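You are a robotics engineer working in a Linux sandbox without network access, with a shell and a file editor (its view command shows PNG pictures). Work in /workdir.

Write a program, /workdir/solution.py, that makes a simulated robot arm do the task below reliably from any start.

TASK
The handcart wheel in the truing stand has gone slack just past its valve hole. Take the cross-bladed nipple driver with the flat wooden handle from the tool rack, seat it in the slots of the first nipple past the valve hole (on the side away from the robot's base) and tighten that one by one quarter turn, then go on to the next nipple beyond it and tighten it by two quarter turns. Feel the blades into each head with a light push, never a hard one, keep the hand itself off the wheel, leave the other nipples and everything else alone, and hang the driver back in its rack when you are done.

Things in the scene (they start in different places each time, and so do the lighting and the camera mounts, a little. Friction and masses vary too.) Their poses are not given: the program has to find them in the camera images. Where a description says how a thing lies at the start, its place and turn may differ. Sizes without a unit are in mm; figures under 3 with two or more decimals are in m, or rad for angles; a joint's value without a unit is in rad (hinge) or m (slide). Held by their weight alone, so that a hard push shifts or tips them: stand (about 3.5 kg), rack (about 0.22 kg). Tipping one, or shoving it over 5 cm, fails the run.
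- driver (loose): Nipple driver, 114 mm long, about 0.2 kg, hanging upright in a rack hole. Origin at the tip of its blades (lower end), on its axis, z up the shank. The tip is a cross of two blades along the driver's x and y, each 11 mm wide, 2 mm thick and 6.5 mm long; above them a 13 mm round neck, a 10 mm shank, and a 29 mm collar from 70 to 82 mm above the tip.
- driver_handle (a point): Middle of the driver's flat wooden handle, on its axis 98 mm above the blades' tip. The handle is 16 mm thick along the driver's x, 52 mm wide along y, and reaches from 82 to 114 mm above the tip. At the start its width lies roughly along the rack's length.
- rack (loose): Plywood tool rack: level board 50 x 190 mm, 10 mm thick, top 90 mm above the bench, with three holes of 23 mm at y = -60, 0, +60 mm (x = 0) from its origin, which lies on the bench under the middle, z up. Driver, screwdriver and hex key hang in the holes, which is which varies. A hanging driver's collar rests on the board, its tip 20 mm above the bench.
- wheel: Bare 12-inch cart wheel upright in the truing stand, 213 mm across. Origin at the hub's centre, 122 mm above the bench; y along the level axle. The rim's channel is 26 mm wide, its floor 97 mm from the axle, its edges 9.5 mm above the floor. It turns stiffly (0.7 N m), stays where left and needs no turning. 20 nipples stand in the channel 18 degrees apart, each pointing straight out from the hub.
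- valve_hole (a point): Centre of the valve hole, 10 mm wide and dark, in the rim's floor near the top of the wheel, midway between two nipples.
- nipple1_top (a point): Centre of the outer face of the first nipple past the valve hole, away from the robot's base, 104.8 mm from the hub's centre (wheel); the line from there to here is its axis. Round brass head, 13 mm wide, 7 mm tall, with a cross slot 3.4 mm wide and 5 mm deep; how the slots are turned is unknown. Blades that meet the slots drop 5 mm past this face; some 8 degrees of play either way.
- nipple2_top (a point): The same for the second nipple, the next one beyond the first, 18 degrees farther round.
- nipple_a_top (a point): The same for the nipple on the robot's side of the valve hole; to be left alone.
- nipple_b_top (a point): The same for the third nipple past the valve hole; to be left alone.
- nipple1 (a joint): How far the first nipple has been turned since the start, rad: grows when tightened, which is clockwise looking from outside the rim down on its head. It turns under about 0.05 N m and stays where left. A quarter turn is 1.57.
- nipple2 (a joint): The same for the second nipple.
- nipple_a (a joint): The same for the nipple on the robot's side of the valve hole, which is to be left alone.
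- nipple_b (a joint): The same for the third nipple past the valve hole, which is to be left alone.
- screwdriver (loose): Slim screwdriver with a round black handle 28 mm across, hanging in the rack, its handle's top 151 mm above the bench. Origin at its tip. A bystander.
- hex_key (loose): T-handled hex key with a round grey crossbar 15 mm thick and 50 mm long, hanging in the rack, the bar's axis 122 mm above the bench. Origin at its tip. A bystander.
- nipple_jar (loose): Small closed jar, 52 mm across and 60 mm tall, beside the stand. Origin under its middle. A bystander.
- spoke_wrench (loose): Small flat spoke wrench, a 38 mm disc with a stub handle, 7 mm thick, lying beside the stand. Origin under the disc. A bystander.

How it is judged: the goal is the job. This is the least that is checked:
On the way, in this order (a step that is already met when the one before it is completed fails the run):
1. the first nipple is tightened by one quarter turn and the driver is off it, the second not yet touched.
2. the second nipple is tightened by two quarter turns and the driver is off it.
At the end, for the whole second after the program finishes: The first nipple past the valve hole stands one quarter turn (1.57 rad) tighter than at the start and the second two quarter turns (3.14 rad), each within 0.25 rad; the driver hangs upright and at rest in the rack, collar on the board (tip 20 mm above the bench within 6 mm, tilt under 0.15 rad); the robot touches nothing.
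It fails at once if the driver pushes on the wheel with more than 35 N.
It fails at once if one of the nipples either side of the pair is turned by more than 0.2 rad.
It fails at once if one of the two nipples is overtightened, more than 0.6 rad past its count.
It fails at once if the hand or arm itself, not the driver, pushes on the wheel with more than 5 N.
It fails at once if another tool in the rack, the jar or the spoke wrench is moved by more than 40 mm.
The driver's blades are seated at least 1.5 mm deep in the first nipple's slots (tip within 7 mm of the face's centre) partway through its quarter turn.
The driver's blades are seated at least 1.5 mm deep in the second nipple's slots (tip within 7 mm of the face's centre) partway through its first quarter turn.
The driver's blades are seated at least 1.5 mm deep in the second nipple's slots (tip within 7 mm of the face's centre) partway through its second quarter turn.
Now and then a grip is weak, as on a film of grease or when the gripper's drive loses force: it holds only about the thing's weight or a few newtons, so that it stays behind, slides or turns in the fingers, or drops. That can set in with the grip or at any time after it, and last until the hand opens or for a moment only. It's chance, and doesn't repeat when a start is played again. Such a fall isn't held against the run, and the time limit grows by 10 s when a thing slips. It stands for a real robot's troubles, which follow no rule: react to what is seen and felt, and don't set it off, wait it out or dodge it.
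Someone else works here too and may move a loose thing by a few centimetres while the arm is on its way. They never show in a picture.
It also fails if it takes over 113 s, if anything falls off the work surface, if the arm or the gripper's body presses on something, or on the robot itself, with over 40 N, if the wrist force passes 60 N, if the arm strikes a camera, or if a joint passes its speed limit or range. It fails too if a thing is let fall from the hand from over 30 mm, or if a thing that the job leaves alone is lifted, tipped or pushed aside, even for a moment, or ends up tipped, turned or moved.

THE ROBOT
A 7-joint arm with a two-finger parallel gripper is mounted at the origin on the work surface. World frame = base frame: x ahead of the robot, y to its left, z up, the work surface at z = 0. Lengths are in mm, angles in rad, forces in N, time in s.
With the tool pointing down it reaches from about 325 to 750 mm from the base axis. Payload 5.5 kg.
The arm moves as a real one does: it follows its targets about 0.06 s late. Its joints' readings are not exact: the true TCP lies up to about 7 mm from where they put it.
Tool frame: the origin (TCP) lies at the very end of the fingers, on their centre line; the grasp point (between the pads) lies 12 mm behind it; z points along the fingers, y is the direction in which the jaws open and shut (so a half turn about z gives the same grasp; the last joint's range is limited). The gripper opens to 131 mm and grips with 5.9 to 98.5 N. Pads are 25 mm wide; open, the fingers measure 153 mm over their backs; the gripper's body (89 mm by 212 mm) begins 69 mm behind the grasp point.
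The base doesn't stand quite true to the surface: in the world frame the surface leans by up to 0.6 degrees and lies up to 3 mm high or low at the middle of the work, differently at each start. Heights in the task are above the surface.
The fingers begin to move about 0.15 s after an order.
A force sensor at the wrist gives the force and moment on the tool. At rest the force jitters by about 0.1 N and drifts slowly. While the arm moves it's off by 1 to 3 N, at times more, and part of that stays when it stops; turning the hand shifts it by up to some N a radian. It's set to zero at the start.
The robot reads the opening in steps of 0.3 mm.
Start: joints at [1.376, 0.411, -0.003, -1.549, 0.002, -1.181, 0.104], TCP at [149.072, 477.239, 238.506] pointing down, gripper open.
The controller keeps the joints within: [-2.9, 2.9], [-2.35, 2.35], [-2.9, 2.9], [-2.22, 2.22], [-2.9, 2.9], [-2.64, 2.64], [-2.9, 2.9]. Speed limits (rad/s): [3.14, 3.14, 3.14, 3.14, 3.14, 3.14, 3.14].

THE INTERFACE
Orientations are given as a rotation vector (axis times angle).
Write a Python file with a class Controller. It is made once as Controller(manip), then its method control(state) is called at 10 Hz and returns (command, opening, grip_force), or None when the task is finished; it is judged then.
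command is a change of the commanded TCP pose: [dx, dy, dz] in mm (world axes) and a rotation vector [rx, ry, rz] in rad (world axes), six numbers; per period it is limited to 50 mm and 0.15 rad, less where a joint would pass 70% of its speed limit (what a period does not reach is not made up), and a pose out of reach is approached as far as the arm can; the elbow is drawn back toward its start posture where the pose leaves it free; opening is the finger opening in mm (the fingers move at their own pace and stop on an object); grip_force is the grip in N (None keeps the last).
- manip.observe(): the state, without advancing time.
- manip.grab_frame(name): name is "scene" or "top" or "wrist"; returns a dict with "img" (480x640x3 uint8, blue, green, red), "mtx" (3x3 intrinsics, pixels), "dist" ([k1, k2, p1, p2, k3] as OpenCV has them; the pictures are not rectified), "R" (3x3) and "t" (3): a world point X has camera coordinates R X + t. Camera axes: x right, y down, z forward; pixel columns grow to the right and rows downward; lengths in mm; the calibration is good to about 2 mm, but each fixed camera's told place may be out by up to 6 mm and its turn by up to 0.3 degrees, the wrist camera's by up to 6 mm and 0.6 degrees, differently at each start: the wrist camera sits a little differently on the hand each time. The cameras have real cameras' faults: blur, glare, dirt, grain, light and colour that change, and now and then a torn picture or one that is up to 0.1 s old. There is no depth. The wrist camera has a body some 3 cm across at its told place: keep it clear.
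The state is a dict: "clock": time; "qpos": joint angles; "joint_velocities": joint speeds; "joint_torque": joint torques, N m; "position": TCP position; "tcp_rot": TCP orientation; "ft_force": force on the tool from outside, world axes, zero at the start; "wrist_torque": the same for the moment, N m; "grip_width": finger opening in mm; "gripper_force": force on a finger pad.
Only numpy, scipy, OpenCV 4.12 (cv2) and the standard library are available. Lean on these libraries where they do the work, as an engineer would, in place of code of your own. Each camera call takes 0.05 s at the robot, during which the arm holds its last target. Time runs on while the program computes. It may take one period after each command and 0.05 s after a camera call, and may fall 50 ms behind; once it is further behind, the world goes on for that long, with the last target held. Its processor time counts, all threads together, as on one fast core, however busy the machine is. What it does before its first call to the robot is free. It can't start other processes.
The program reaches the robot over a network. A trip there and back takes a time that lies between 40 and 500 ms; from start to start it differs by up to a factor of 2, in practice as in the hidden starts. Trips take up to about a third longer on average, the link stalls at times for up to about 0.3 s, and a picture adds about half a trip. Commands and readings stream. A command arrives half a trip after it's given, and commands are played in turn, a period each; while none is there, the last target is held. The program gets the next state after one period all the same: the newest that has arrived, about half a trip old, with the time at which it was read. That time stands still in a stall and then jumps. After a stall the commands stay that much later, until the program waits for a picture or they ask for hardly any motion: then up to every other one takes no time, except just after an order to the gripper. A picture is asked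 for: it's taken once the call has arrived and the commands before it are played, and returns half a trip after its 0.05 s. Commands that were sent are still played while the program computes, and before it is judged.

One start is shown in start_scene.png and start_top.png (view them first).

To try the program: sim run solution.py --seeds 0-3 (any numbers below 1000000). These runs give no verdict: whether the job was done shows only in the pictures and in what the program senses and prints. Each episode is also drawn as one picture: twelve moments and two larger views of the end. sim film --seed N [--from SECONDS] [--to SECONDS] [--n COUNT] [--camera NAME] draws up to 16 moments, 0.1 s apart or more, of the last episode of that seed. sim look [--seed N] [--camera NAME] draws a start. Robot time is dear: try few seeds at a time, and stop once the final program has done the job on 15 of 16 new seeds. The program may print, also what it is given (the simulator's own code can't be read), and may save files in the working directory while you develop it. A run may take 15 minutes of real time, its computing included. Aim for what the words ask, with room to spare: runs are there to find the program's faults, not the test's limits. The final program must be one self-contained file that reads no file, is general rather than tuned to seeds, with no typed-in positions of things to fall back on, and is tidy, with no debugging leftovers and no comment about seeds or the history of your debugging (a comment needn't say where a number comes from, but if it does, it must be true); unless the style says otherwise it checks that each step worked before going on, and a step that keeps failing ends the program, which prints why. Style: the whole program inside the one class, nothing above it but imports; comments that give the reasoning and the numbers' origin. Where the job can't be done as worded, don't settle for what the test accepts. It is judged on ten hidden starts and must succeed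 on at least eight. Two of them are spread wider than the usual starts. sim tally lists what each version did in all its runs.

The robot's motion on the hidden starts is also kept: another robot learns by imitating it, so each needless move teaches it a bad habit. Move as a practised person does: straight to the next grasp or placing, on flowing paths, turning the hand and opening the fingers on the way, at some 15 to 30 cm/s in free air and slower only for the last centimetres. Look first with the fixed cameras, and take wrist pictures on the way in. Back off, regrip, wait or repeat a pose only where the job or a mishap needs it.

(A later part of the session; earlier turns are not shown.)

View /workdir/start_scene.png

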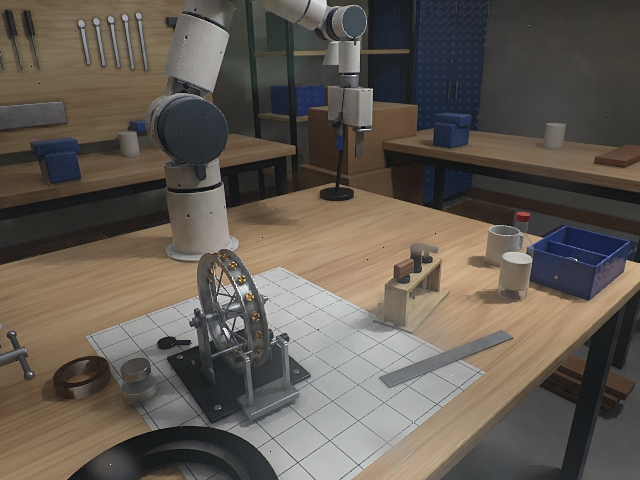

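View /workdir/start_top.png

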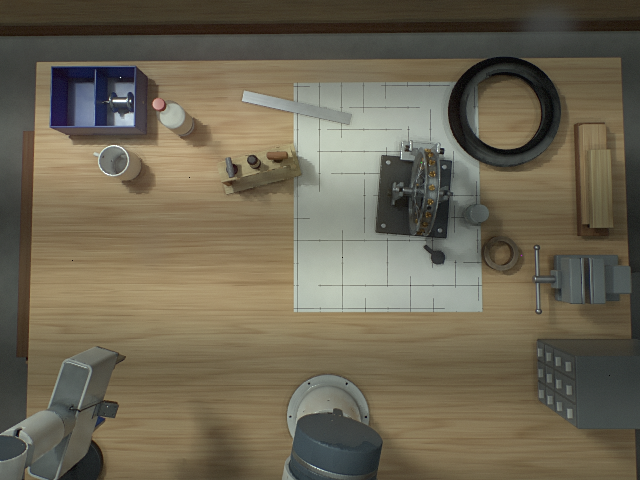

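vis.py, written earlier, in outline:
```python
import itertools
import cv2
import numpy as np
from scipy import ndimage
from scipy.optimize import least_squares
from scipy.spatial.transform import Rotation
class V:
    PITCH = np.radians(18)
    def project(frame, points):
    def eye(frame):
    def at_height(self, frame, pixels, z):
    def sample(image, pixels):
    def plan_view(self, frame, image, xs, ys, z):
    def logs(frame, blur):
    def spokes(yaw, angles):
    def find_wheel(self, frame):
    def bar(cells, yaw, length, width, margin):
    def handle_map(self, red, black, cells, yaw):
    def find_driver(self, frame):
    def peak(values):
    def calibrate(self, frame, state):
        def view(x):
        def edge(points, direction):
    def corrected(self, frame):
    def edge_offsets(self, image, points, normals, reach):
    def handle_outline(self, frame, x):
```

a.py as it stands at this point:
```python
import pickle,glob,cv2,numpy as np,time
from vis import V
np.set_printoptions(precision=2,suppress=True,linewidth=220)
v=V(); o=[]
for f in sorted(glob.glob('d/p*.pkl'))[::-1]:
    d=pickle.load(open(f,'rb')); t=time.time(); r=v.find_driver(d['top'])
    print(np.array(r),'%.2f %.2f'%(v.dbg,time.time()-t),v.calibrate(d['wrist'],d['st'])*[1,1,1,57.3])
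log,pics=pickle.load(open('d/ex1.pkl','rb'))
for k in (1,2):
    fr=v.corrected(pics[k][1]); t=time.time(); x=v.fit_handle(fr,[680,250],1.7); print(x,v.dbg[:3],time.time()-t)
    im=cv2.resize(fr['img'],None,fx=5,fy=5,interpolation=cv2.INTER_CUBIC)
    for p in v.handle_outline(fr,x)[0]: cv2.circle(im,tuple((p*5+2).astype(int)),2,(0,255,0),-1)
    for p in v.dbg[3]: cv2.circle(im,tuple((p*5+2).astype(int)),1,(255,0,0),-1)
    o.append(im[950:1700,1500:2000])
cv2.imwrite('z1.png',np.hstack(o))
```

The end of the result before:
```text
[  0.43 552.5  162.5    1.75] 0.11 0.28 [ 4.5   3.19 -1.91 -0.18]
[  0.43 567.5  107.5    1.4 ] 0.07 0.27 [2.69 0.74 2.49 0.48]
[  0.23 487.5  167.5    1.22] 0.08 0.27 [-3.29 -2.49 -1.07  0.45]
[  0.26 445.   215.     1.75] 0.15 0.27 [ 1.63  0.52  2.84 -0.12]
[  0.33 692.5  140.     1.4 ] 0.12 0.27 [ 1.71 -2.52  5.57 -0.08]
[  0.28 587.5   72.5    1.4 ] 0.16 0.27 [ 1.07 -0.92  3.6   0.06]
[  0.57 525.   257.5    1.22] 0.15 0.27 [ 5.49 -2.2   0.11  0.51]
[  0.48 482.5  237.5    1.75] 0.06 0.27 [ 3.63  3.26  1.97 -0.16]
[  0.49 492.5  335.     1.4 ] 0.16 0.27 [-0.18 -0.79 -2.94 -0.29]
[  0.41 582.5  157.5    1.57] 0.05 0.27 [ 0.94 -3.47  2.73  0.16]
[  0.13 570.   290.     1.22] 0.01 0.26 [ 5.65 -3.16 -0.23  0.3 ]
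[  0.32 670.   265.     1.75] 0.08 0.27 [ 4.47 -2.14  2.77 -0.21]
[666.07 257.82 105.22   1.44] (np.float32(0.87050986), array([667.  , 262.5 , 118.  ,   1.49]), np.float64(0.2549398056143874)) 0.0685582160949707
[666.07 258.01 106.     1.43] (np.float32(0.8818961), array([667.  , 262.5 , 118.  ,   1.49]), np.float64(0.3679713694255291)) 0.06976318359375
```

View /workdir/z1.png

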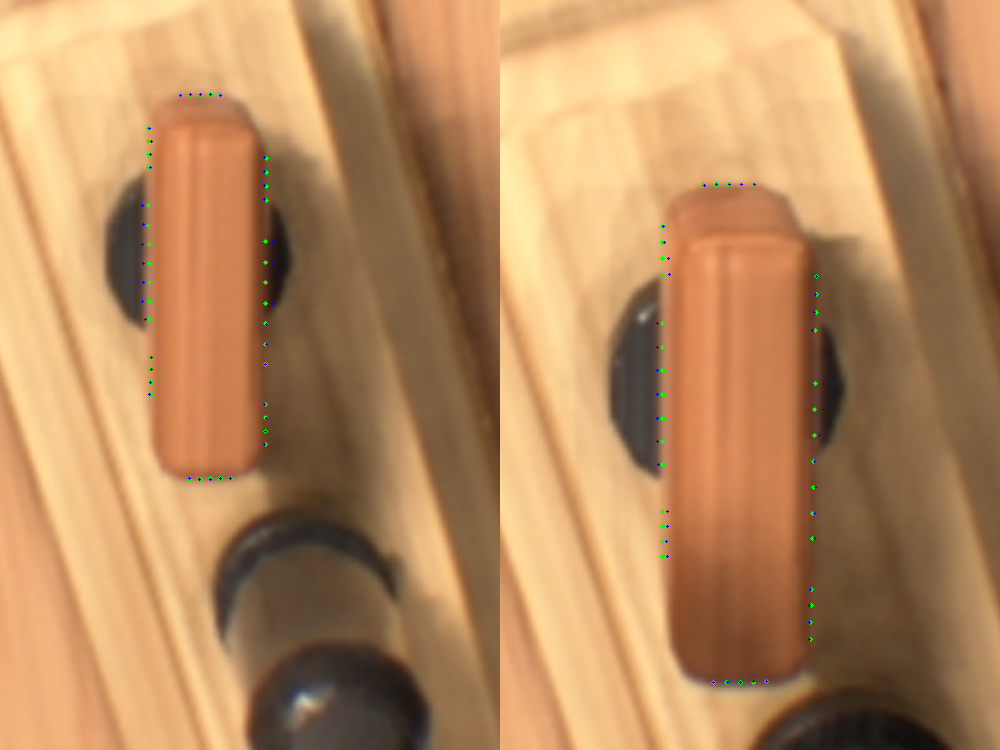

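```bash
cd /workdir; cat >> vis.py <<'E'

    def nipple_axes(self, wheel, k):
        """wheel = hub xyz, yaw, angle of first nipple, lean."""
        a = wheel[4] + k * self.PITCH
        local = np.array([[np.cos(a), 0, np.sin(a)], [0, 1, 0], [-np.sin(a), 0, np.cos(a)]])
        return Rotation.from_euler("xz", [wheel[5], wheel[3]]).as_matrix() @ local

    def nipple_point(self, wheel, k, radius=104.8):
        return wheel[:3] + radius * self.nipple_axes(wheel, k)[:, 2]

    def fit_head(self, frame, wheel, k, turns):
        axes, top = self.nipple_axes(wheel, k), self.nipple_point(wheel, k)
        step = 0.3
        grid = np.mgrid[-34:35, -34:35] * step
        eye = axes.T @ (self.eye(frame) - top)
        drift = (-eye[:2] / eye[2])[:, None, None]
        seen_at = self.project(frame, top + grid.transpose(1, 2, 0) @ axes[:, :2].T)
        img = frame["img"].astype(np.float32)
        patch = cv2.remap(img, seen_at.astype(np.float32), None, cv2.INTER_CUBIC)
        depths = np.linspace(0, 7, 15)[:, None, None, None]
        ray = (grid + depths * drift).astype(np.float32)
        rad = np.hypot(ray[:, 0], ray[:, 1])
        inside = np.clip((6.5 - rad) / step + .5, 0, 1)
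        sigma = 0.9 * np.linalg.norm(eye) / frame["mtx"][0, 0] / step
        near = (rad.min(0) < 8.0)[::2, ::2]
        def faces(turn):
            c, s = np.cos(turn), np.sin(turn)
            a, b = ray[:11, 0] * c + ray[:11, 1] * s, ray[:11, 1] * c - ray[:11, 0] * s
            da, db = np.clip((np.abs(a) - 1.7) / step + .5, 0, 1), np.clip((np.abs(b) - 1.7) / step + .5, 0, 1)
            solid = np.maximum.accumulate(inside[:11] * da * db)
            hit = np.diff(solid, axis=0)
            outer = 1 - inside[:10]
            wall_a = (hit * (1 - outer) * (np.abs(a) < np.abs(b))[1:]).sum(0)
            wall_b = (hit * (1 - outer) * (np.abs(a) >= np.abs(b))[1:]).sum(0)
            floor = (1 - solid[-1]) * inside[10]
            side = inside.max(0) - solid[0] - wall_a - wall_b - floor
            back = 1 - inside.max(0)
            x, y = grid / 6.5
            maps = [solid[0], solid[0] * x, solid[0] * y, wall_a, wall_b, floor, side, side * x, side * y, back, back * x, back * y, back * x * y, back * (x * x - y * y)]
            A = np.stack([cv2.GaussianBlur(m.astype(np.float32), (0, 0), sigma)[::2, ::2][near] for m in maps], 1).astype(float)
            return A, np.linalg.solve(A.T @ A + 0.05 * np.eye(A.shape[1]), A.T)
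        mix = np.array([[-1, .3, .7], [.1, .25, .15]], np.float32)
        patch = patch @ mix.T
        shifts = np.arange(-7, 8)
        rows, cols = np.nonzero(near)
        padded = np.pad(patch, ((7, 7), (7, 7), (0, 0)), mode="edge")
        Y = padded[(2 * rows + 7)[:, None, None] + shifts[:, None], (2 * cols + 7)[:, None, None] + shifts].reshape(len(rows), -1).astype(float)
        cost = []
        for turn in turns:
            A, inverse = faces(turn)
            cost.append(((Y - A @ (inverse @ Y)) ** 2).mean(0).reshape(15, 15, 2).sum(2))
        cost = np.array(cost)
        t, i, j = np.unravel_index(cost.argmin(), cost.shape)
        shift = (np.array([self.peak(-cost[t, :, j]), self.peak(-cost[t, i])]) - 7) * step
        low = cost.min((1, 2))
        around = np.take(low, [t - 1, t, t + 1], mode="wrap")
        turn = turns[t] + (self.peak(-around) - 1) * (turns[1] - turns[0])
        quality = 1 - cost.min() / Y[:, 2 * (15 * i + j):][:, :2].var(0).sum()
        self.patch = cv2.remap(frame["img"], seen_at.astype(np.float32), None, cv2.INTER_CUBIC), shift, turn
        return self.project(frame, top + axes[:, :2] @ shift), turn, quality, low.max() / low.min()

    def head_centre(self, frame, brass, wheel, k):
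        mid = self.nipple_point(wheel, k, 101.5)
        q = self.project(frame, mid)
        scale = frame["mtx"][0, 0] / np.linalg.norm(self.eye(frame) - mid)
        cells = np.mgrid[-10:11, -10:11].reshape(2, -1).T
        cells = cells[np.hypot(*cells.T) <= 10] * scale
        for _ in range(4):
            value = self.sample(brass, q + cells)
            low, high = np.percentile(value, [20, 85])
            w = np.clip((value - low) / (high - low + 1e-6) * 2.5 - 0.75, 0, 1) + 1e-9
            q = q + w @ cells / w.sum()
        return q
E
cat > a.py <<'E'
import pickle,glob,cv2,numpy as np,time
from vis import *
np.set_printoptions(precision=2,suppress=True,linewidth=220)
v=V(); o=[]
d=pickle.load(open('d/p0_863.pkl','rb')); v.calibrate(d['wrist'],d['st'])
log,pics=pickle.load(open('d/ex1.pkl','rb'))
hub,yaw,first=v.find_wheel(v.corrected(pics[6][1])); w0=np.r_[hub,yaw,first,0]; print(w0,v.dbg)
for n,ks in ((6,range(-2,4)),(7,[-2,-1,1,2,3]),(8,[1,2,3]),(9,[1,2,3]),(10,[1,2,3]),(11,[-2,-1,1,2,3])):
    fr=v.corrected(pics[n][1]); t=time.time(); b,g,r=v.logs(fr,.7); w=w0.copy()
    for it in range(2):
        q=[v.head_centre(fr,(r+g)/2-b,w,k) for k in ks]
        f=least_squares(lambda x:np.r_[(v.project(fr,[v.nipple_point(x,k,101.5) for k in ks])-q).ravel(),(x[5])/.05,(x[4]-w0[4])/.1],w,x_scale=[1,1,1,.01,.01,.01]); w=f.x
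    print(n,'centroid',v.nipple_point(w,0),v.nipple_point(w,1),w[2],np.degrees(w[3:]),f.fun)
    H=[];row=[]
    for k in ks:
        H.append(v.fit_head(fr,w,k,np.radians(np.arange(0,90,7.5)))); p,s,tn=v.patch; im=cv2.resize(p,None,fx=4,fy=4,interpolation=cv2.INTER_CUBIC)
        c=(s/.3+34)*4+2
        for a in (tn,tn+np.pi/2):
            e=np.array([np.cos(a),np.sin(a)])*6.5/.3*4; cv2.line(im,tuple((c-e)[::-1].astype(int)),tuple((c+e)[::-1].astype(int)),(255,0,0))
        cv2.circle(im,tuple(c[::-1].astype(int)),87,(0,255,0)); row.append(im)
    o.append(np.hstack(row+[row[0]*0]*(6-len(row))))
    q=[h[0] for h in H]
    f=least_squares(lambda x:np.r_[(v.project(fr,[v.nipple_point(x,k) for k in ks])-q).ravel(),(x[5])/.05,(x[4]-w0[4])/.1],w,x_scale=[1,1,1,.01,.01,.01]); w=f.x
    print(n,'model   ',v.nipple_point(w,0),v.nipple_point(w,1),w[2],np.degrees(w[3:]),f.fun,time.time()-t); print('   ',np.array([[np.degrees(h[1]),h[2],h[3]] for h in H]).T.tolist().__repr__()[:0],*np.array([[np.degrees(h[1]),h[2],h[3]] for h in H]).T)
    if n==6: w0=w
cv2.imwrite('z1.png',np.vstack(o))
E
python3 a.py
```

View /workdir/z1.png

```text
[469.53 -88.98 122.    -0.11  -0.24   0.  ] (np.float32(0.1678175), np.float64(1.2283055265779304), array([ 0.01,  0.29, -0.21, -0.15, -0.  ], dtype=float32))
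6 centroid [444.84 -87.88 219.69] [477.37 -91.32 221.93] 117.57673548263912 [ -5.95 -12.92   1.45] [ 0.41  0.09 -0.39 -0.04 -0.35  0.08  0.11 -0.08  0.69 -0.32 -0.46  0.31  0.51  0.19]
6 model    [444.76 -87.69 220.09] [477.3  -91.25 221.95] 117.67663054057563 [ -6.25 -12.25  -0.34] [-0.98  0.4   1.6  -0.87 -0.42  0.42 -0.    0.28 -0.95 -0.21  0.75 -0.01 -0.12  0.31] 0.2219560146331787
     [78.21 37.41 -0.16 34.94 77.42 74.15] [0.9  0.9  0.93 0.92 0.84 0.84] [2.05 2.95 2.38 2.73 1.93 2.38]
7 centroid [444.14 -88.2  219.27] [476.62 -91.29 222.56] 118.02053793187984 [ -5.19 -14.75   2.44] [ 0.54 -0.05 -0.8   0.32  0.09 -0.34  0.67 -0.36 -0.5   0.46  0.85 -0.44]
7 model    [445.44 -87.92 218.62] [477.97 -91.58 220.6 ] 116.29079920746304 [ -6.43 -12.47  -0.31] [ 0.11 -0.09 -0.24  0.08  0.46  0.15 -0.51 -0.23  0.18  0.09 -0.11 -0.04] 0.1662440299987793
     [73.8  37.99 33.63 76.5  73.01] [0.86 0.88 0.92 0.85 0.8 ] [1.41 2.12 2.39 2.15 1.78]
8 centroid [444.88 -88.05 217.89] [477.46 -91.55 219.09] 115.05008722328242 [ -6.12 -11.1    0.05] [ 0.06 -0.03 -0.13  0.07  0.08 -0.04  0.02  0.2 ]
8 model    [445.98 -83.42 236.39] [478.38 -87.98 234.37] 132.07161586009988 [-8.03 -5.46  0.38] [ 0.3  -0.11 -0.73  0.29  0.45 -0.19  0.13  1.19] 0.09961462020874023
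     [34.54 77.7  73.51] [0.91 0.88 0.84] [2.17 2.51 2.34]
9 centroid [445.04 -87.   217.92] [477.58 -90.53 219.79] 115.50986919632017 [ -6.19 -12.27  -0.01] [-0.  0.  0. -0. -0.  0. -0. -0.]
9 model    [445.67 -86.44 223.2 ] [478.2  -90.14 225.04] 120.77222266102953 [ -6.5  -12.21   0.06] [ 0.02 -0.   -0.05  0.01  0.03 -0.    0.02  0.01] 0.09616518020629883
     [32.39 77.2  75.53] [0.87 0.89 0.83] [1.47 2.22 2.1 ]
10 centroid [445.79 -86.21 218.27] [478.27 -89.96 220.71] 116.26736811931032 [ -6.6  -13.27  -0.17] [-0.    0.09 -0.   -0.19  0.    0.11 -0.06 -0.18]
10 model    [445.97 -86.83 218.66] [478.48 -90.31 221.05] 116.62341920326813 [ -6.12 -13.19  -0.02] [ 0.03  0.04 -0.07 -0.09  0.04  0.05 -0.01 -0.16] 0.10664677619934082
     [35.19 77.61 75.48] [0.92 0.88 0.85] [1.77 2.76 1.95]
11 centroid [446.93 -87.31 221.34] [479.54 -90.48 222.62] 118.60769337339204 [ -5.62 -11.23  -1.92] [-0.64  0.64  0.99 -0.82 -0.48  0.13 -0.2   0.18  0.32 -0.09 -0.67  0.18]
11 model    [446.59 -86.95 220.65] [479.1  -90.58 222.86] 118.47972173230951 [ -6.37 -12.87  -0.09] [-0.08 -0.01  0.12  0.02  0.01 -0.01 -0.16 -0.01  0.11  0.01 -0.03 -0.11] 0.1567518711090088
     [68.45 36.55 33.77 76.79 76.14] [0.84 0.9  0.91 0.86 0.88] [2.21 2.18 2.13 2.04 1.92]
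```

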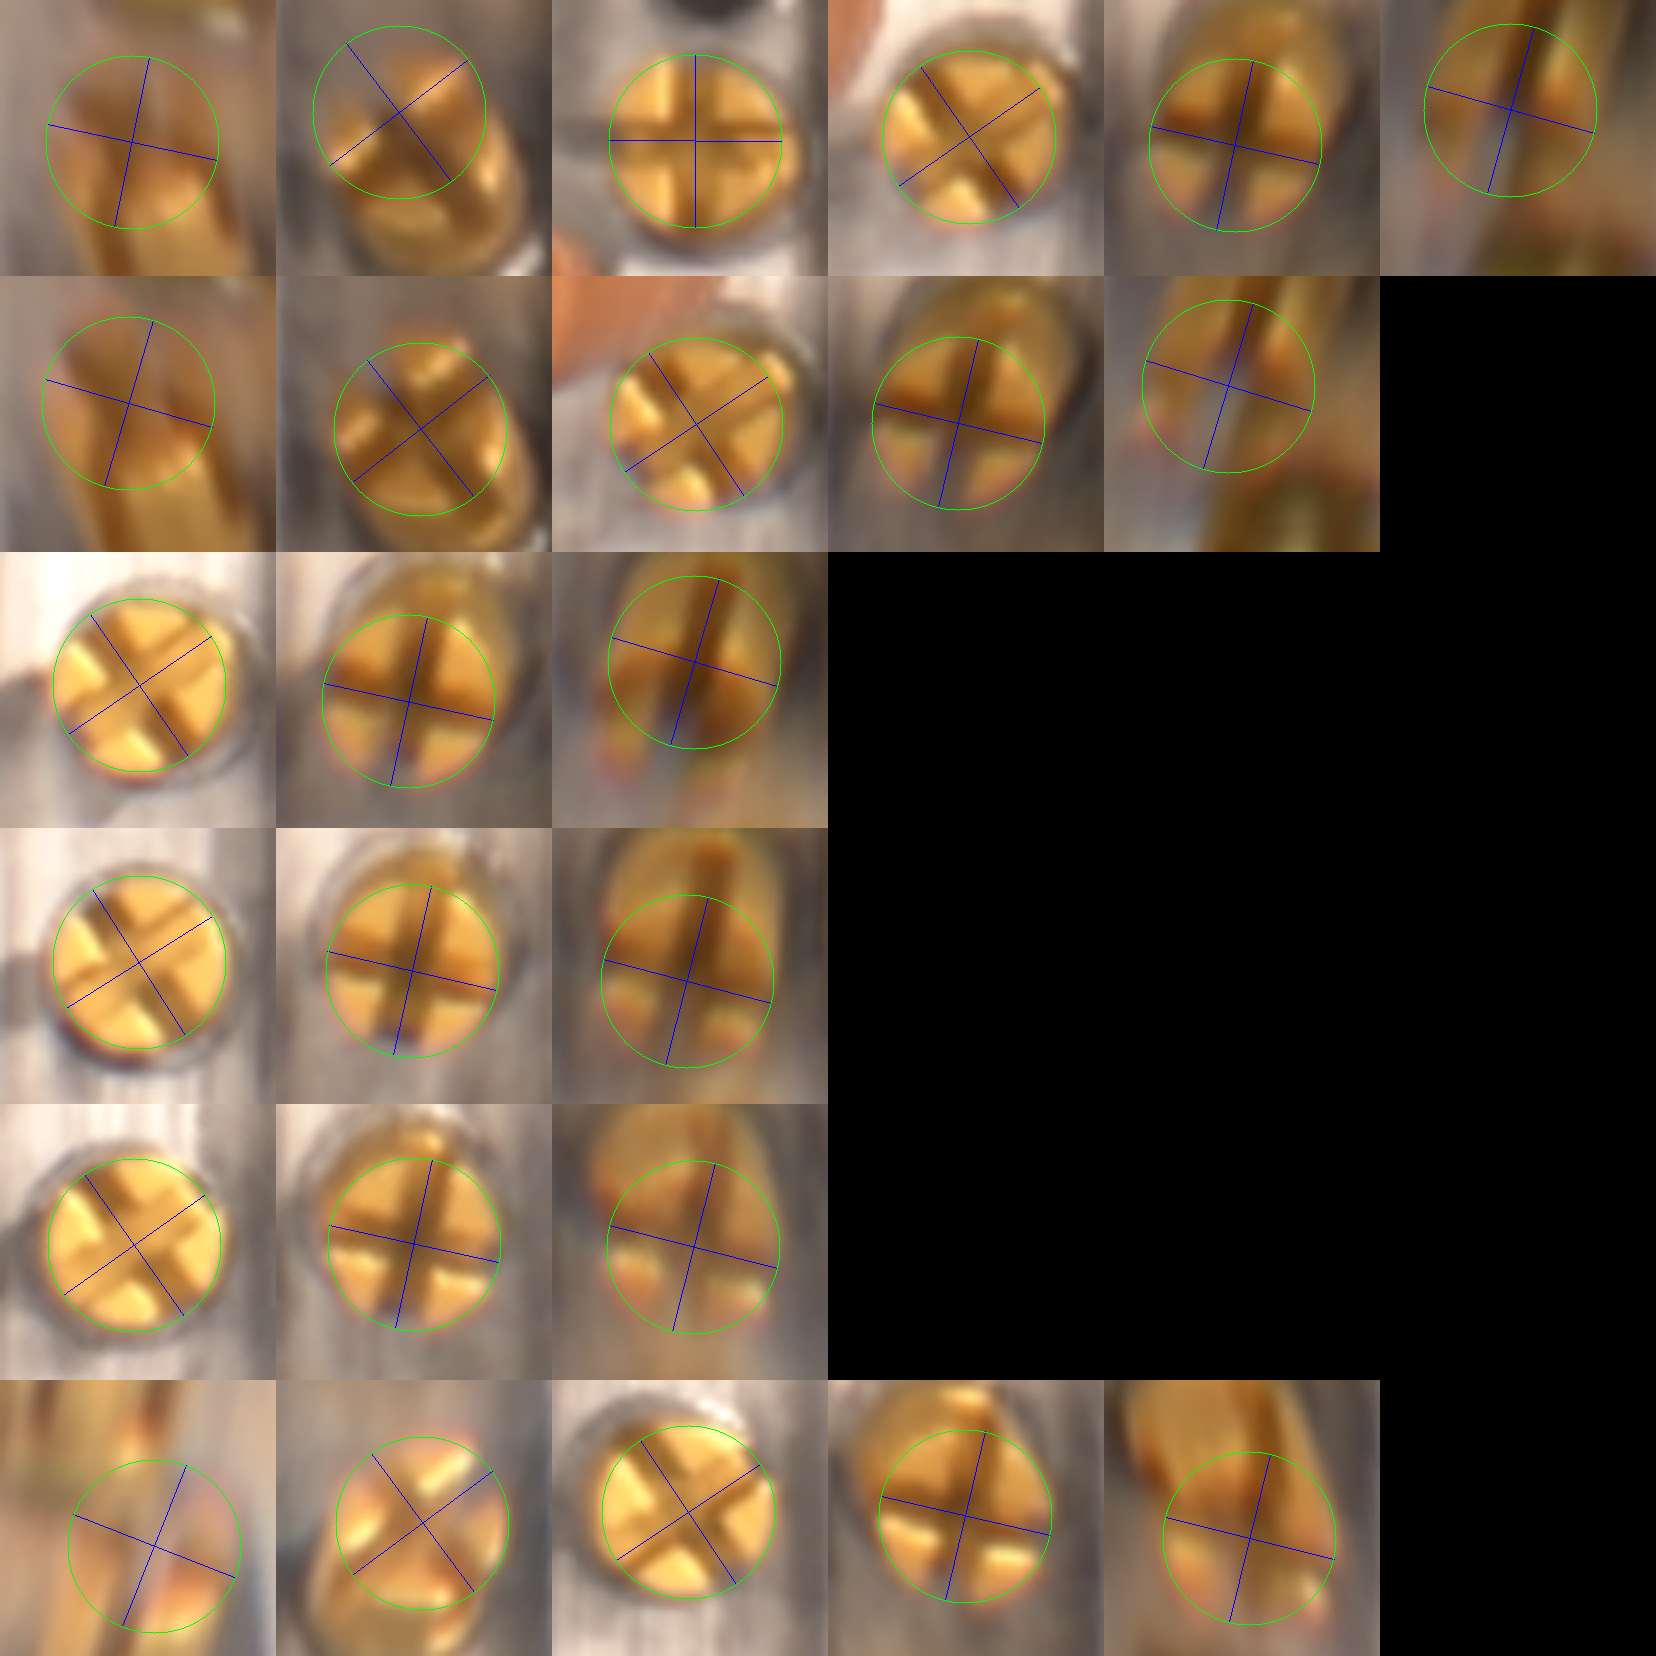

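```bash
cd /workdir; cat > ex2.py <<'E'
import sys,os,pickle; sys.path.insert(0,'/workdir')
from vis import *
UP=np.array([0,0,1.])
class Controller(V):
    def __init__(s, m):
        s.m=m; s.g=s.run(); s.log=[]; s.pics=[]; s.open=131; s.f=60; s.tag=''
    def control(s, st):
        s.st=st
        try: c=next(s.g)
        except Exception as e:
            import traceback; traceback.print_exc(file=sys.stdout)
            pickle.dump((s.log,s.pics),open('/workdir/d/e2_%d.pkl'%s.id,'wb')); return None
        s.log.append((st,s.P.copy(),s.R.copy(),s.tag,s.tip.copy()))
        return c,s.open,s.f
    def hand(s,a,spin):
        a=a/np.linalg.norm(a); k=np.cross(UP,a)
        return (Rotation.from_quat(np.r_[k,1+a[2]])*Rotation.from_euler('xz',[np.pi,spin])).as_matrix()
    def put(s,p,a,spin):
        s.p,s.a,s.spin=np.array(p,float),a/np.linalg.norm(a),spin
        R=s.hand(a,spin); P=p-R@s.tip
        c=np.r_[P-s.P,Rotation.from_matrix(R@s.R.T).as_rotvec()]; s.P,s.R=P,R; return c
    def lean(s,p,a,D=785):
        inward=-np.r_[p[:2],0]/np.linalg.norm(p[:2])
        for t in np.arange(0,.6,.004):
            b=a+t*inward; b/=np.linalg.norm(b)
            if np.linalg.norm(p+473*b-[0,0,355])<D: break
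        return b
    def go(s,p,a,spin,via=(),speed=280):
        pts=np.array([s.p,*via,p]); u=np.linspace(0,1,200)[:,None,None]; c=pts[None]
        while c.shape[1]>1: c=c[:,:-1]*(1-u)+c[:,1:]*u
        c=c[:,0]; L=np.r_[0,np.cumsum(np.linalg.norm(np.diff(c,axis=0),axis=1))]
        a0,s0=s.a,s.spin
        T=max(L[-1]/speed,abs(spin-s0)/1.3,np.linalg.norm(a-a0)/.4,.15)+.5; n=int(np.ceil(T*10))
        v=np.minimum(1,np.minimum(np.arange(1,n+1),np.arange(n,0,-1))/6); v=v*v*(3-2*v)
        for w in np.cumsum(v)/v.sum():
            q=np.array([np.interp(w*L[-1],L,c[:,k]) for k in range(3)])
            yield s.put(q,a0+w*(a-a0),s0+w*(spin-s0))
    def wait(s,n):
        for i in range(n): yield np.zeros(6)
    def pic(s,name):
        yield from s.wait(3)
        f=s.corrected(s.m.grab_frame('wrist')); s.pics.append((name,f,s.tip.copy(),len(s.log))); return f
    def fitw(s,fr,w0,ks,free=True):
        b,g,r=s.logs(fr,.7); w=w0.copy()
        def fit(q,rad,w):
            return least_squares(lambda x:np.r_[(s.project(fr,[s.nipple_point(x,k,rad) for k in ks])-q).ravel(),(x-w0)*([0,0,0,0,3,10] if free else [0,0,1,100,100,100])],w,x_scale=[1,1,1,.01,.01,.01],loss='soft_l1',f_scale=.3)
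        for it in range(2): w=fit([s.head_centre(fr,(r+g)/2-b,w,k) for k in ks],101.5,w).x
        H={k:s.fit_head(fr,w,k,np.radians(np.arange(0,90,7.5))) for k in ks}
        f=fit([H[k][0] for k in ks],104.8,w); print('wheel',f.x.round(2),f.fun.round(1),[round(np.degrees(h[1])) for h in H.values()])
        return f.x,H
    def actual(s): return s.st['position']+Rotation.from_rotvec(s.st['tcp_rot']).apply(s.tip)
    def run(s):
        s.tip=np.array([-12,0,89.])
        top=s.m.grab_frame('top'); f=s.m.grab_frame('wrist'); st=s.m.observe(); print(s.calibrate(f,st)); s.pics+=[('top',top),('start',f,st)]
        s.P=st['position'].copy(); s.R=Rotation.from_rotvec(st['tcp_rot']).as_matrix()
        s.p,s.a,s.spin=s.P+s.R@s.tip,-s.R[:,2],np.arctan2(s.R[1,0],s.R[0,0])
        hub,yaw,first=s.find_wheel(top); _,x,y,ry=s.find_driver(top); s.id=int(x); print('id',s.id)
        s.open=56; ex=np.array([np.cos(ry),np.sin(ry),0])
        yield from s.go(np.array([x,y,100])-24*ex,UP,ry)
        f=yield from s.pic('hover'); h=s.fit_handle(f,[x,y],ry); print('handle',h,s.dbg[0],s.dbg[2]); home=h[:3]-[0,0,98]
        yield from s.go(home,UP,h[3],via=[home+[0,0,40]],speed=150); yield from s.wait(2)
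        s.open=0; yield from s.wait(9)
        R=Rotation.from_rotvec(s.st['tcp_rot']).as_matrix(); t=R.T@(home-s.st['position']); t[1]=0; print('tip',t,s.st['grip_width']); s.tip=t; s.p=s.P+s.R@t
        yield from s.go(s.p+[0,0,150],UP,s.spin,speed=200)
        f=yield from s.pic('lift')
        w=np.r_[hub,yaw,first,0]; n=s.nipple_axes(w,0)[:,2]; spin=yaw+np.pi/2; ex=np.array([np.cos(spin),np.sin(spin),0])
        p=s.nipple_point(w,0)+45*n-20*ex
        yield from s.go(p,s.lean(p,n),spin,via=[np.r_[s.p[:2]*.9,p[2]]])
        f=yield from s.pic('A'); hub,yaw,first=s.find_wheel(f); w=np.r_[hub,yaw,first,0]; w,H=s.fitw(f,w,[-2,-1,0,1,2,3])
        for k in (0,1):
            ax=s.nipple_axes(w,k); n=ax[:,2]; a=s.lean(s.nipple_point(w,k),n,795); d=ax[:,:2]@[np.cos(H[k][1]),np.sin(H[k][1])]
            d=s.hand(a,0).T@d; sp=-np.arctan2(d[1],d[0]); sp=spin+(sp-spin+np.pi/4)%(np.pi/2)-np.pi/4
            print('lean',np.degrees(np.arccos(min(1,a@n))),'spin',np.degrees(sp-spin))
            yield from s.go(s.nipple_point(w,k)+10*n,a,sp,speed=120); yield from s.wait(4)
            f=yield from s.pic('B%d'%k); w,_=s.fitw(f,w,[j for j in (k-1,k+1,k+2,k-2) if s.project(f,s.nipple_point(w,j))[1]<300 ],False)
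            top=s.nipple_point(w,k); bias=np.zeros(3); hgt=10; s.tag='down%d'%k; F0=s.st['ft_force'].copy()
            while hgt>-8:
                if (s.st['ft_force']-F0)@n>6: break
                hgt-=.6 if hgt>5 else .2
                e=top-s.actual(); e-=n*(e@n); bias+=.12*e
                yield s.put(top+hgt*n+bias,a,sp)
            s.tag='hold%d'%k; yield from s.wait(8); print('contact',hgt,(s.actual()-top)@n,s.st['ft_force']-F0); f=yield from s.pic('C%d'%k)
            if (s.actual()-top)@n<-2.5:
                s.tag='turn%d'%k; hgt+=1.5; 
                for i in range(45):
                    if i>=5 and i<40: sp-=np.radians(98/35)
                    yield s.put(top+hgt*n+bias,a,sp)
            s.tag='up'; yield from s.go(top+25*n,a,sp,speed=50); f=yield from s.pic('D%d'%k); s.tag=''
E
sim run ex2.py --seeds 0-3
```

```text
seed 0: ran (48.17 s, 0.72 s of it while the program computed)
  peaks (forces smoothed over 0.04 s; joint_speed as a share of its limit): {'wrist_N': 9.61, 'joint_speed': 0.39}
  printed:
    [ 4.54851989e+00 -2.08544855e+00  2.69151800e+00 -3.78993573e-03]
    id 670
    handle [666.39652297 259.18350744 108.76048341   1.43838392] 0.86066264 0.1809597522758543
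    tip [-13.02596352   0.          88.5760928 ] 15.959999999999999
    wheel [ 4.6827e+02 -9.1900e+01  1.1655e+02 -1.1000e-01 -2.2000e-01 -1.0000e-02] [ 0.  -0.  -0.   0.  -0.   0.   0.3  0.1 -1.2 -0.2  0.1  0.1  0.  -0.
     -0.  -0.  -0.  -0.1] [77, 39, -1, 36, 74, 68]
    lean 0.0 spin -1.1689161091412859
    wheel [ 4.6870e+02 -9.1740e+01  1.1673e+02 -1.1000e-01 -2.2000e-01 -1.0000e-02] [-0.   0.   0.  -0.  -0.6  0.1  0.5 -0.1  0.   0.   0.2  0.1  0.  -0. ] [38, 36, 79, 73]
    contact -8.000000000000004 -8.068870631197145 [ 0.24192893 -0.20128982  0.05400363]
    lean 0.0 spin 36.42586123858712
    wheel [ 4.6847e+02 -9.0550e+01  1.1678e+02 -9.0000e-02 -2.2000e-01 -1.0000e-02] [ 1.1 -0.1 -3.1  0.2  0.  -0.  -0.   0.   0.   2.   0.   0. ] [-2, 67, 38]
    contact -8.000000000000004 -7.900529082679542 [-0.01949075  0.35785099  0.07679047]
    Traceback (most recent call last):
      File "/workdir/ex2.py", line 9, in control
        try: c=next(s.g)
               ~~~~^^^^^
    StopIteration
seed 1: ran (47.92 s, 0.72 s of it while the program computed)
  peaks (forces smoothed over 0.04 s; joint_speed as a share of its limit): {'wrist_N': 24.98, 'joint_speed': 0.7}
  printed:
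    [ 3.63307238e+00  3.30264075e+00  2.00479596e+00 -2.71115453e-03]
    id 482
    handle [489.4953342  226.03422561 103.56468962   1.51465211] 0.9379234 0.1730626883222703
    tip [-16.15340405   0.          91.94911945] 15.68
    wheel [ 5.9999e+02 -1.9492e+02  1.1501e+02 -1.8000e-01 -1.0000e-02 -2.0000e-02] [-0.1 -0.1  0.1  0.1  0.2  0.1 -0.   0.1 -1.1 -0.4  0.3  0.1 -0.  -0.
     -0.  -0.   0.  -0.2] [73, 67, 31, 14, 23, 66]
    lean 8.537736462515939e-07 spin 32.08043933126871
    wheel [ 5.9862e+02 -2.0189e+02  1.1497e+02 -3.0000e-01 -1.0000e-02 -2.0000e-02] [ -1.6   3.1   2.9  -0.3   0.   -0.1  -0.   -0.   -0.  -12.   -0.1  -0. ] [72, 4, 77]
    contact -8.000000000000004 -5.7719808451989945 [ 0.10912159 -0.27184142 -0.28469125]
    lean 10.288820956530543 spin 8.164191866138099
    wheel [ 6.0025e+02 -1.9376e+02  1.1493e+02 -1.9000e-01 -1.0000e-02 -1.0000e-02] [ 0.1  0.1 -2.3 -0.2  0.8  1.9 -0.1 -0.4  0.   0.  -0.  11.1  0.2  0.1] [35, 26, 74, 68]
    contact -8.000000000000004 -5.658588331237234 [-0.47026647  0.40614613 -0.02655318]
    Traceback (most recent call last):
      File "/workdir/ex2.py", line 9, in control
        try: c=next(s.g)
               ~~~~^^^^^
    StopIteration
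seed 2: ran (47.43 s, 0.72 s of it while the program computed)
  peaks (forces smoothed over 0.04 s; joint_speed as a share of its limit): {'wrist_N': 6.92, 'joint_speed': 0.37}
  printed:
    [ 5.49102391 -2.11021005  0.04735211  0.00881508]
    id 527
    handle [521.64258355 252.29540208 102.33735382   1.05207923] 0.9242917 0.25293519489582356
    tip [-15.90689005   0.          90.97946235] 26.599999999999998
    wheel [ 4.5025e+02 -2.8592e+02  1.1229e+02 -4.6000e-01 -1.9000e-01 -2.0000e-02] [ 0.   0.1 -0.  -0.3 -0.   0.5 -0.1 -0.1  0.4  0.  -0.1 -0.  -0.  -0.
     -0.  -0.   0.  -0.2] [78, 30, 0, 6, 84, 68]
    lean 0.0 spin 1.6484100045485974
    wheel [ 4.5042e+02 -2.8583e+02  1.1232e+02 -4.6000e-01 -1.9000e-01 -1.0000e-02] [-0.1 -0.1  1.1 -1.6 -0.4  0.4  0.1  0.3  0.   0.   0.  -0.  -0.1  0.1] [31, 80, 83, 74]
    contact -8.000000000000004 -5.875218550673513 [0.01093134 0.5063227  0.1250641 ]
    lean 0.0 spin 6.989108166563328
    wheel [ 4.4971e+02 -2.8473e+02  1.1210e+02 -4.6000e-01 -1.9000e-01 -1.0000e-02] [-0.2  0.   1.4  0.   0.1  0.2 -0.4 -0.2 -0.   0.  -0.2  0.4  0.1  0. ] [1, 63, 74, 30]
    contact -8.000000000000004 -5.8807123107349915 [-0.15265037  0.16898748  0.42435928]
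    Traceback (most recent call last):
      File "/workdir/ex2.py", line 9, in control
        try: c=next(s.g)
               ~~~~^^^^^
    StopIteration
seed 3: ran (49.48 s, 0.78 s of it while the program computed)
  peaks (forces smoothed over 0.04 s; joint_speed as a share of its limit): {'wrist_N': 24.22, 'joint_speed': 0.73}
  printed:
    [ 1.18175547e+00 -7.59384050e-01  3.39433760e+00  7.94433370e-04]
    id 587
    handle [583.80240935  57.29306229  69.62977817   1.34819464] 0.9114637 0.2441603168762824
    tip [-18.60545876   0.          93.24151103] 49.559999999999995
    wheel [ 4.7437e+02 -2.4186e+02  1.5467e+02 -4.7000e-01  3.2000e-01 -1.6000e-01] [ 0.2 -0.2 -0.1  4.4 -3.6 -0.4  0.6  1.2  0.5 -1.3 -0.4  0.1 -0.   0.
      0.  -0.   0.3 -1.6] [1, 0, 65, -1, 83, 54]
    lean 0.21771837136226005 spin -39.89442466301255
    wheel [ 4.6568e+02 -2.4976e+02  1.5381e+02 -4.7000e-01  3.2000e-01 -1.6000e-01] [-3.1 -0.3  3.6  2.5  0.4 -1.8 -1.1  1.7 -0.  -0.  -0.9  0.1  0.1 -0. ] [8, 77, 59, 14]
    contact -8.000000000000004 -4.445129028986345 [ 0.12853108 -0.41863979  0.33471827]
    lean 20.509207920492816 spin -15.653648264911672
    wheel [ 4.5824e+02 -2.6031e+02  1.5379e+02 -4.7000e-01  3.2000e-01 -1.6000e-01] [ 1.4 -1.9  0.7 -0.6 -2.2  2.1 -4.1  3.6 -0.  -0.  -0.  -0.  -0.2  0.1] [82, 30, 60, 45]
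    contact -8.000000000000004 -5.271257905368069 [0.36501143 0.4672335  0.52238572]
    Traceback (most recent call last):
      File "/workdir/ex2.py", line 9, in control
        try: c=next(s.g)
               ~~~~^^^^^
    StopIteration
seed 0 drawn, picture: /workdir/pics/film_17_0.png
seed 1 drawn, picture: /workdir/pics/film_17_1.png
seed 2 drawn, picture: /workdir/pics/film_17_2.png
seed 3 drawn, picture: /workdir/pics/film_17_3.png
4 run
```

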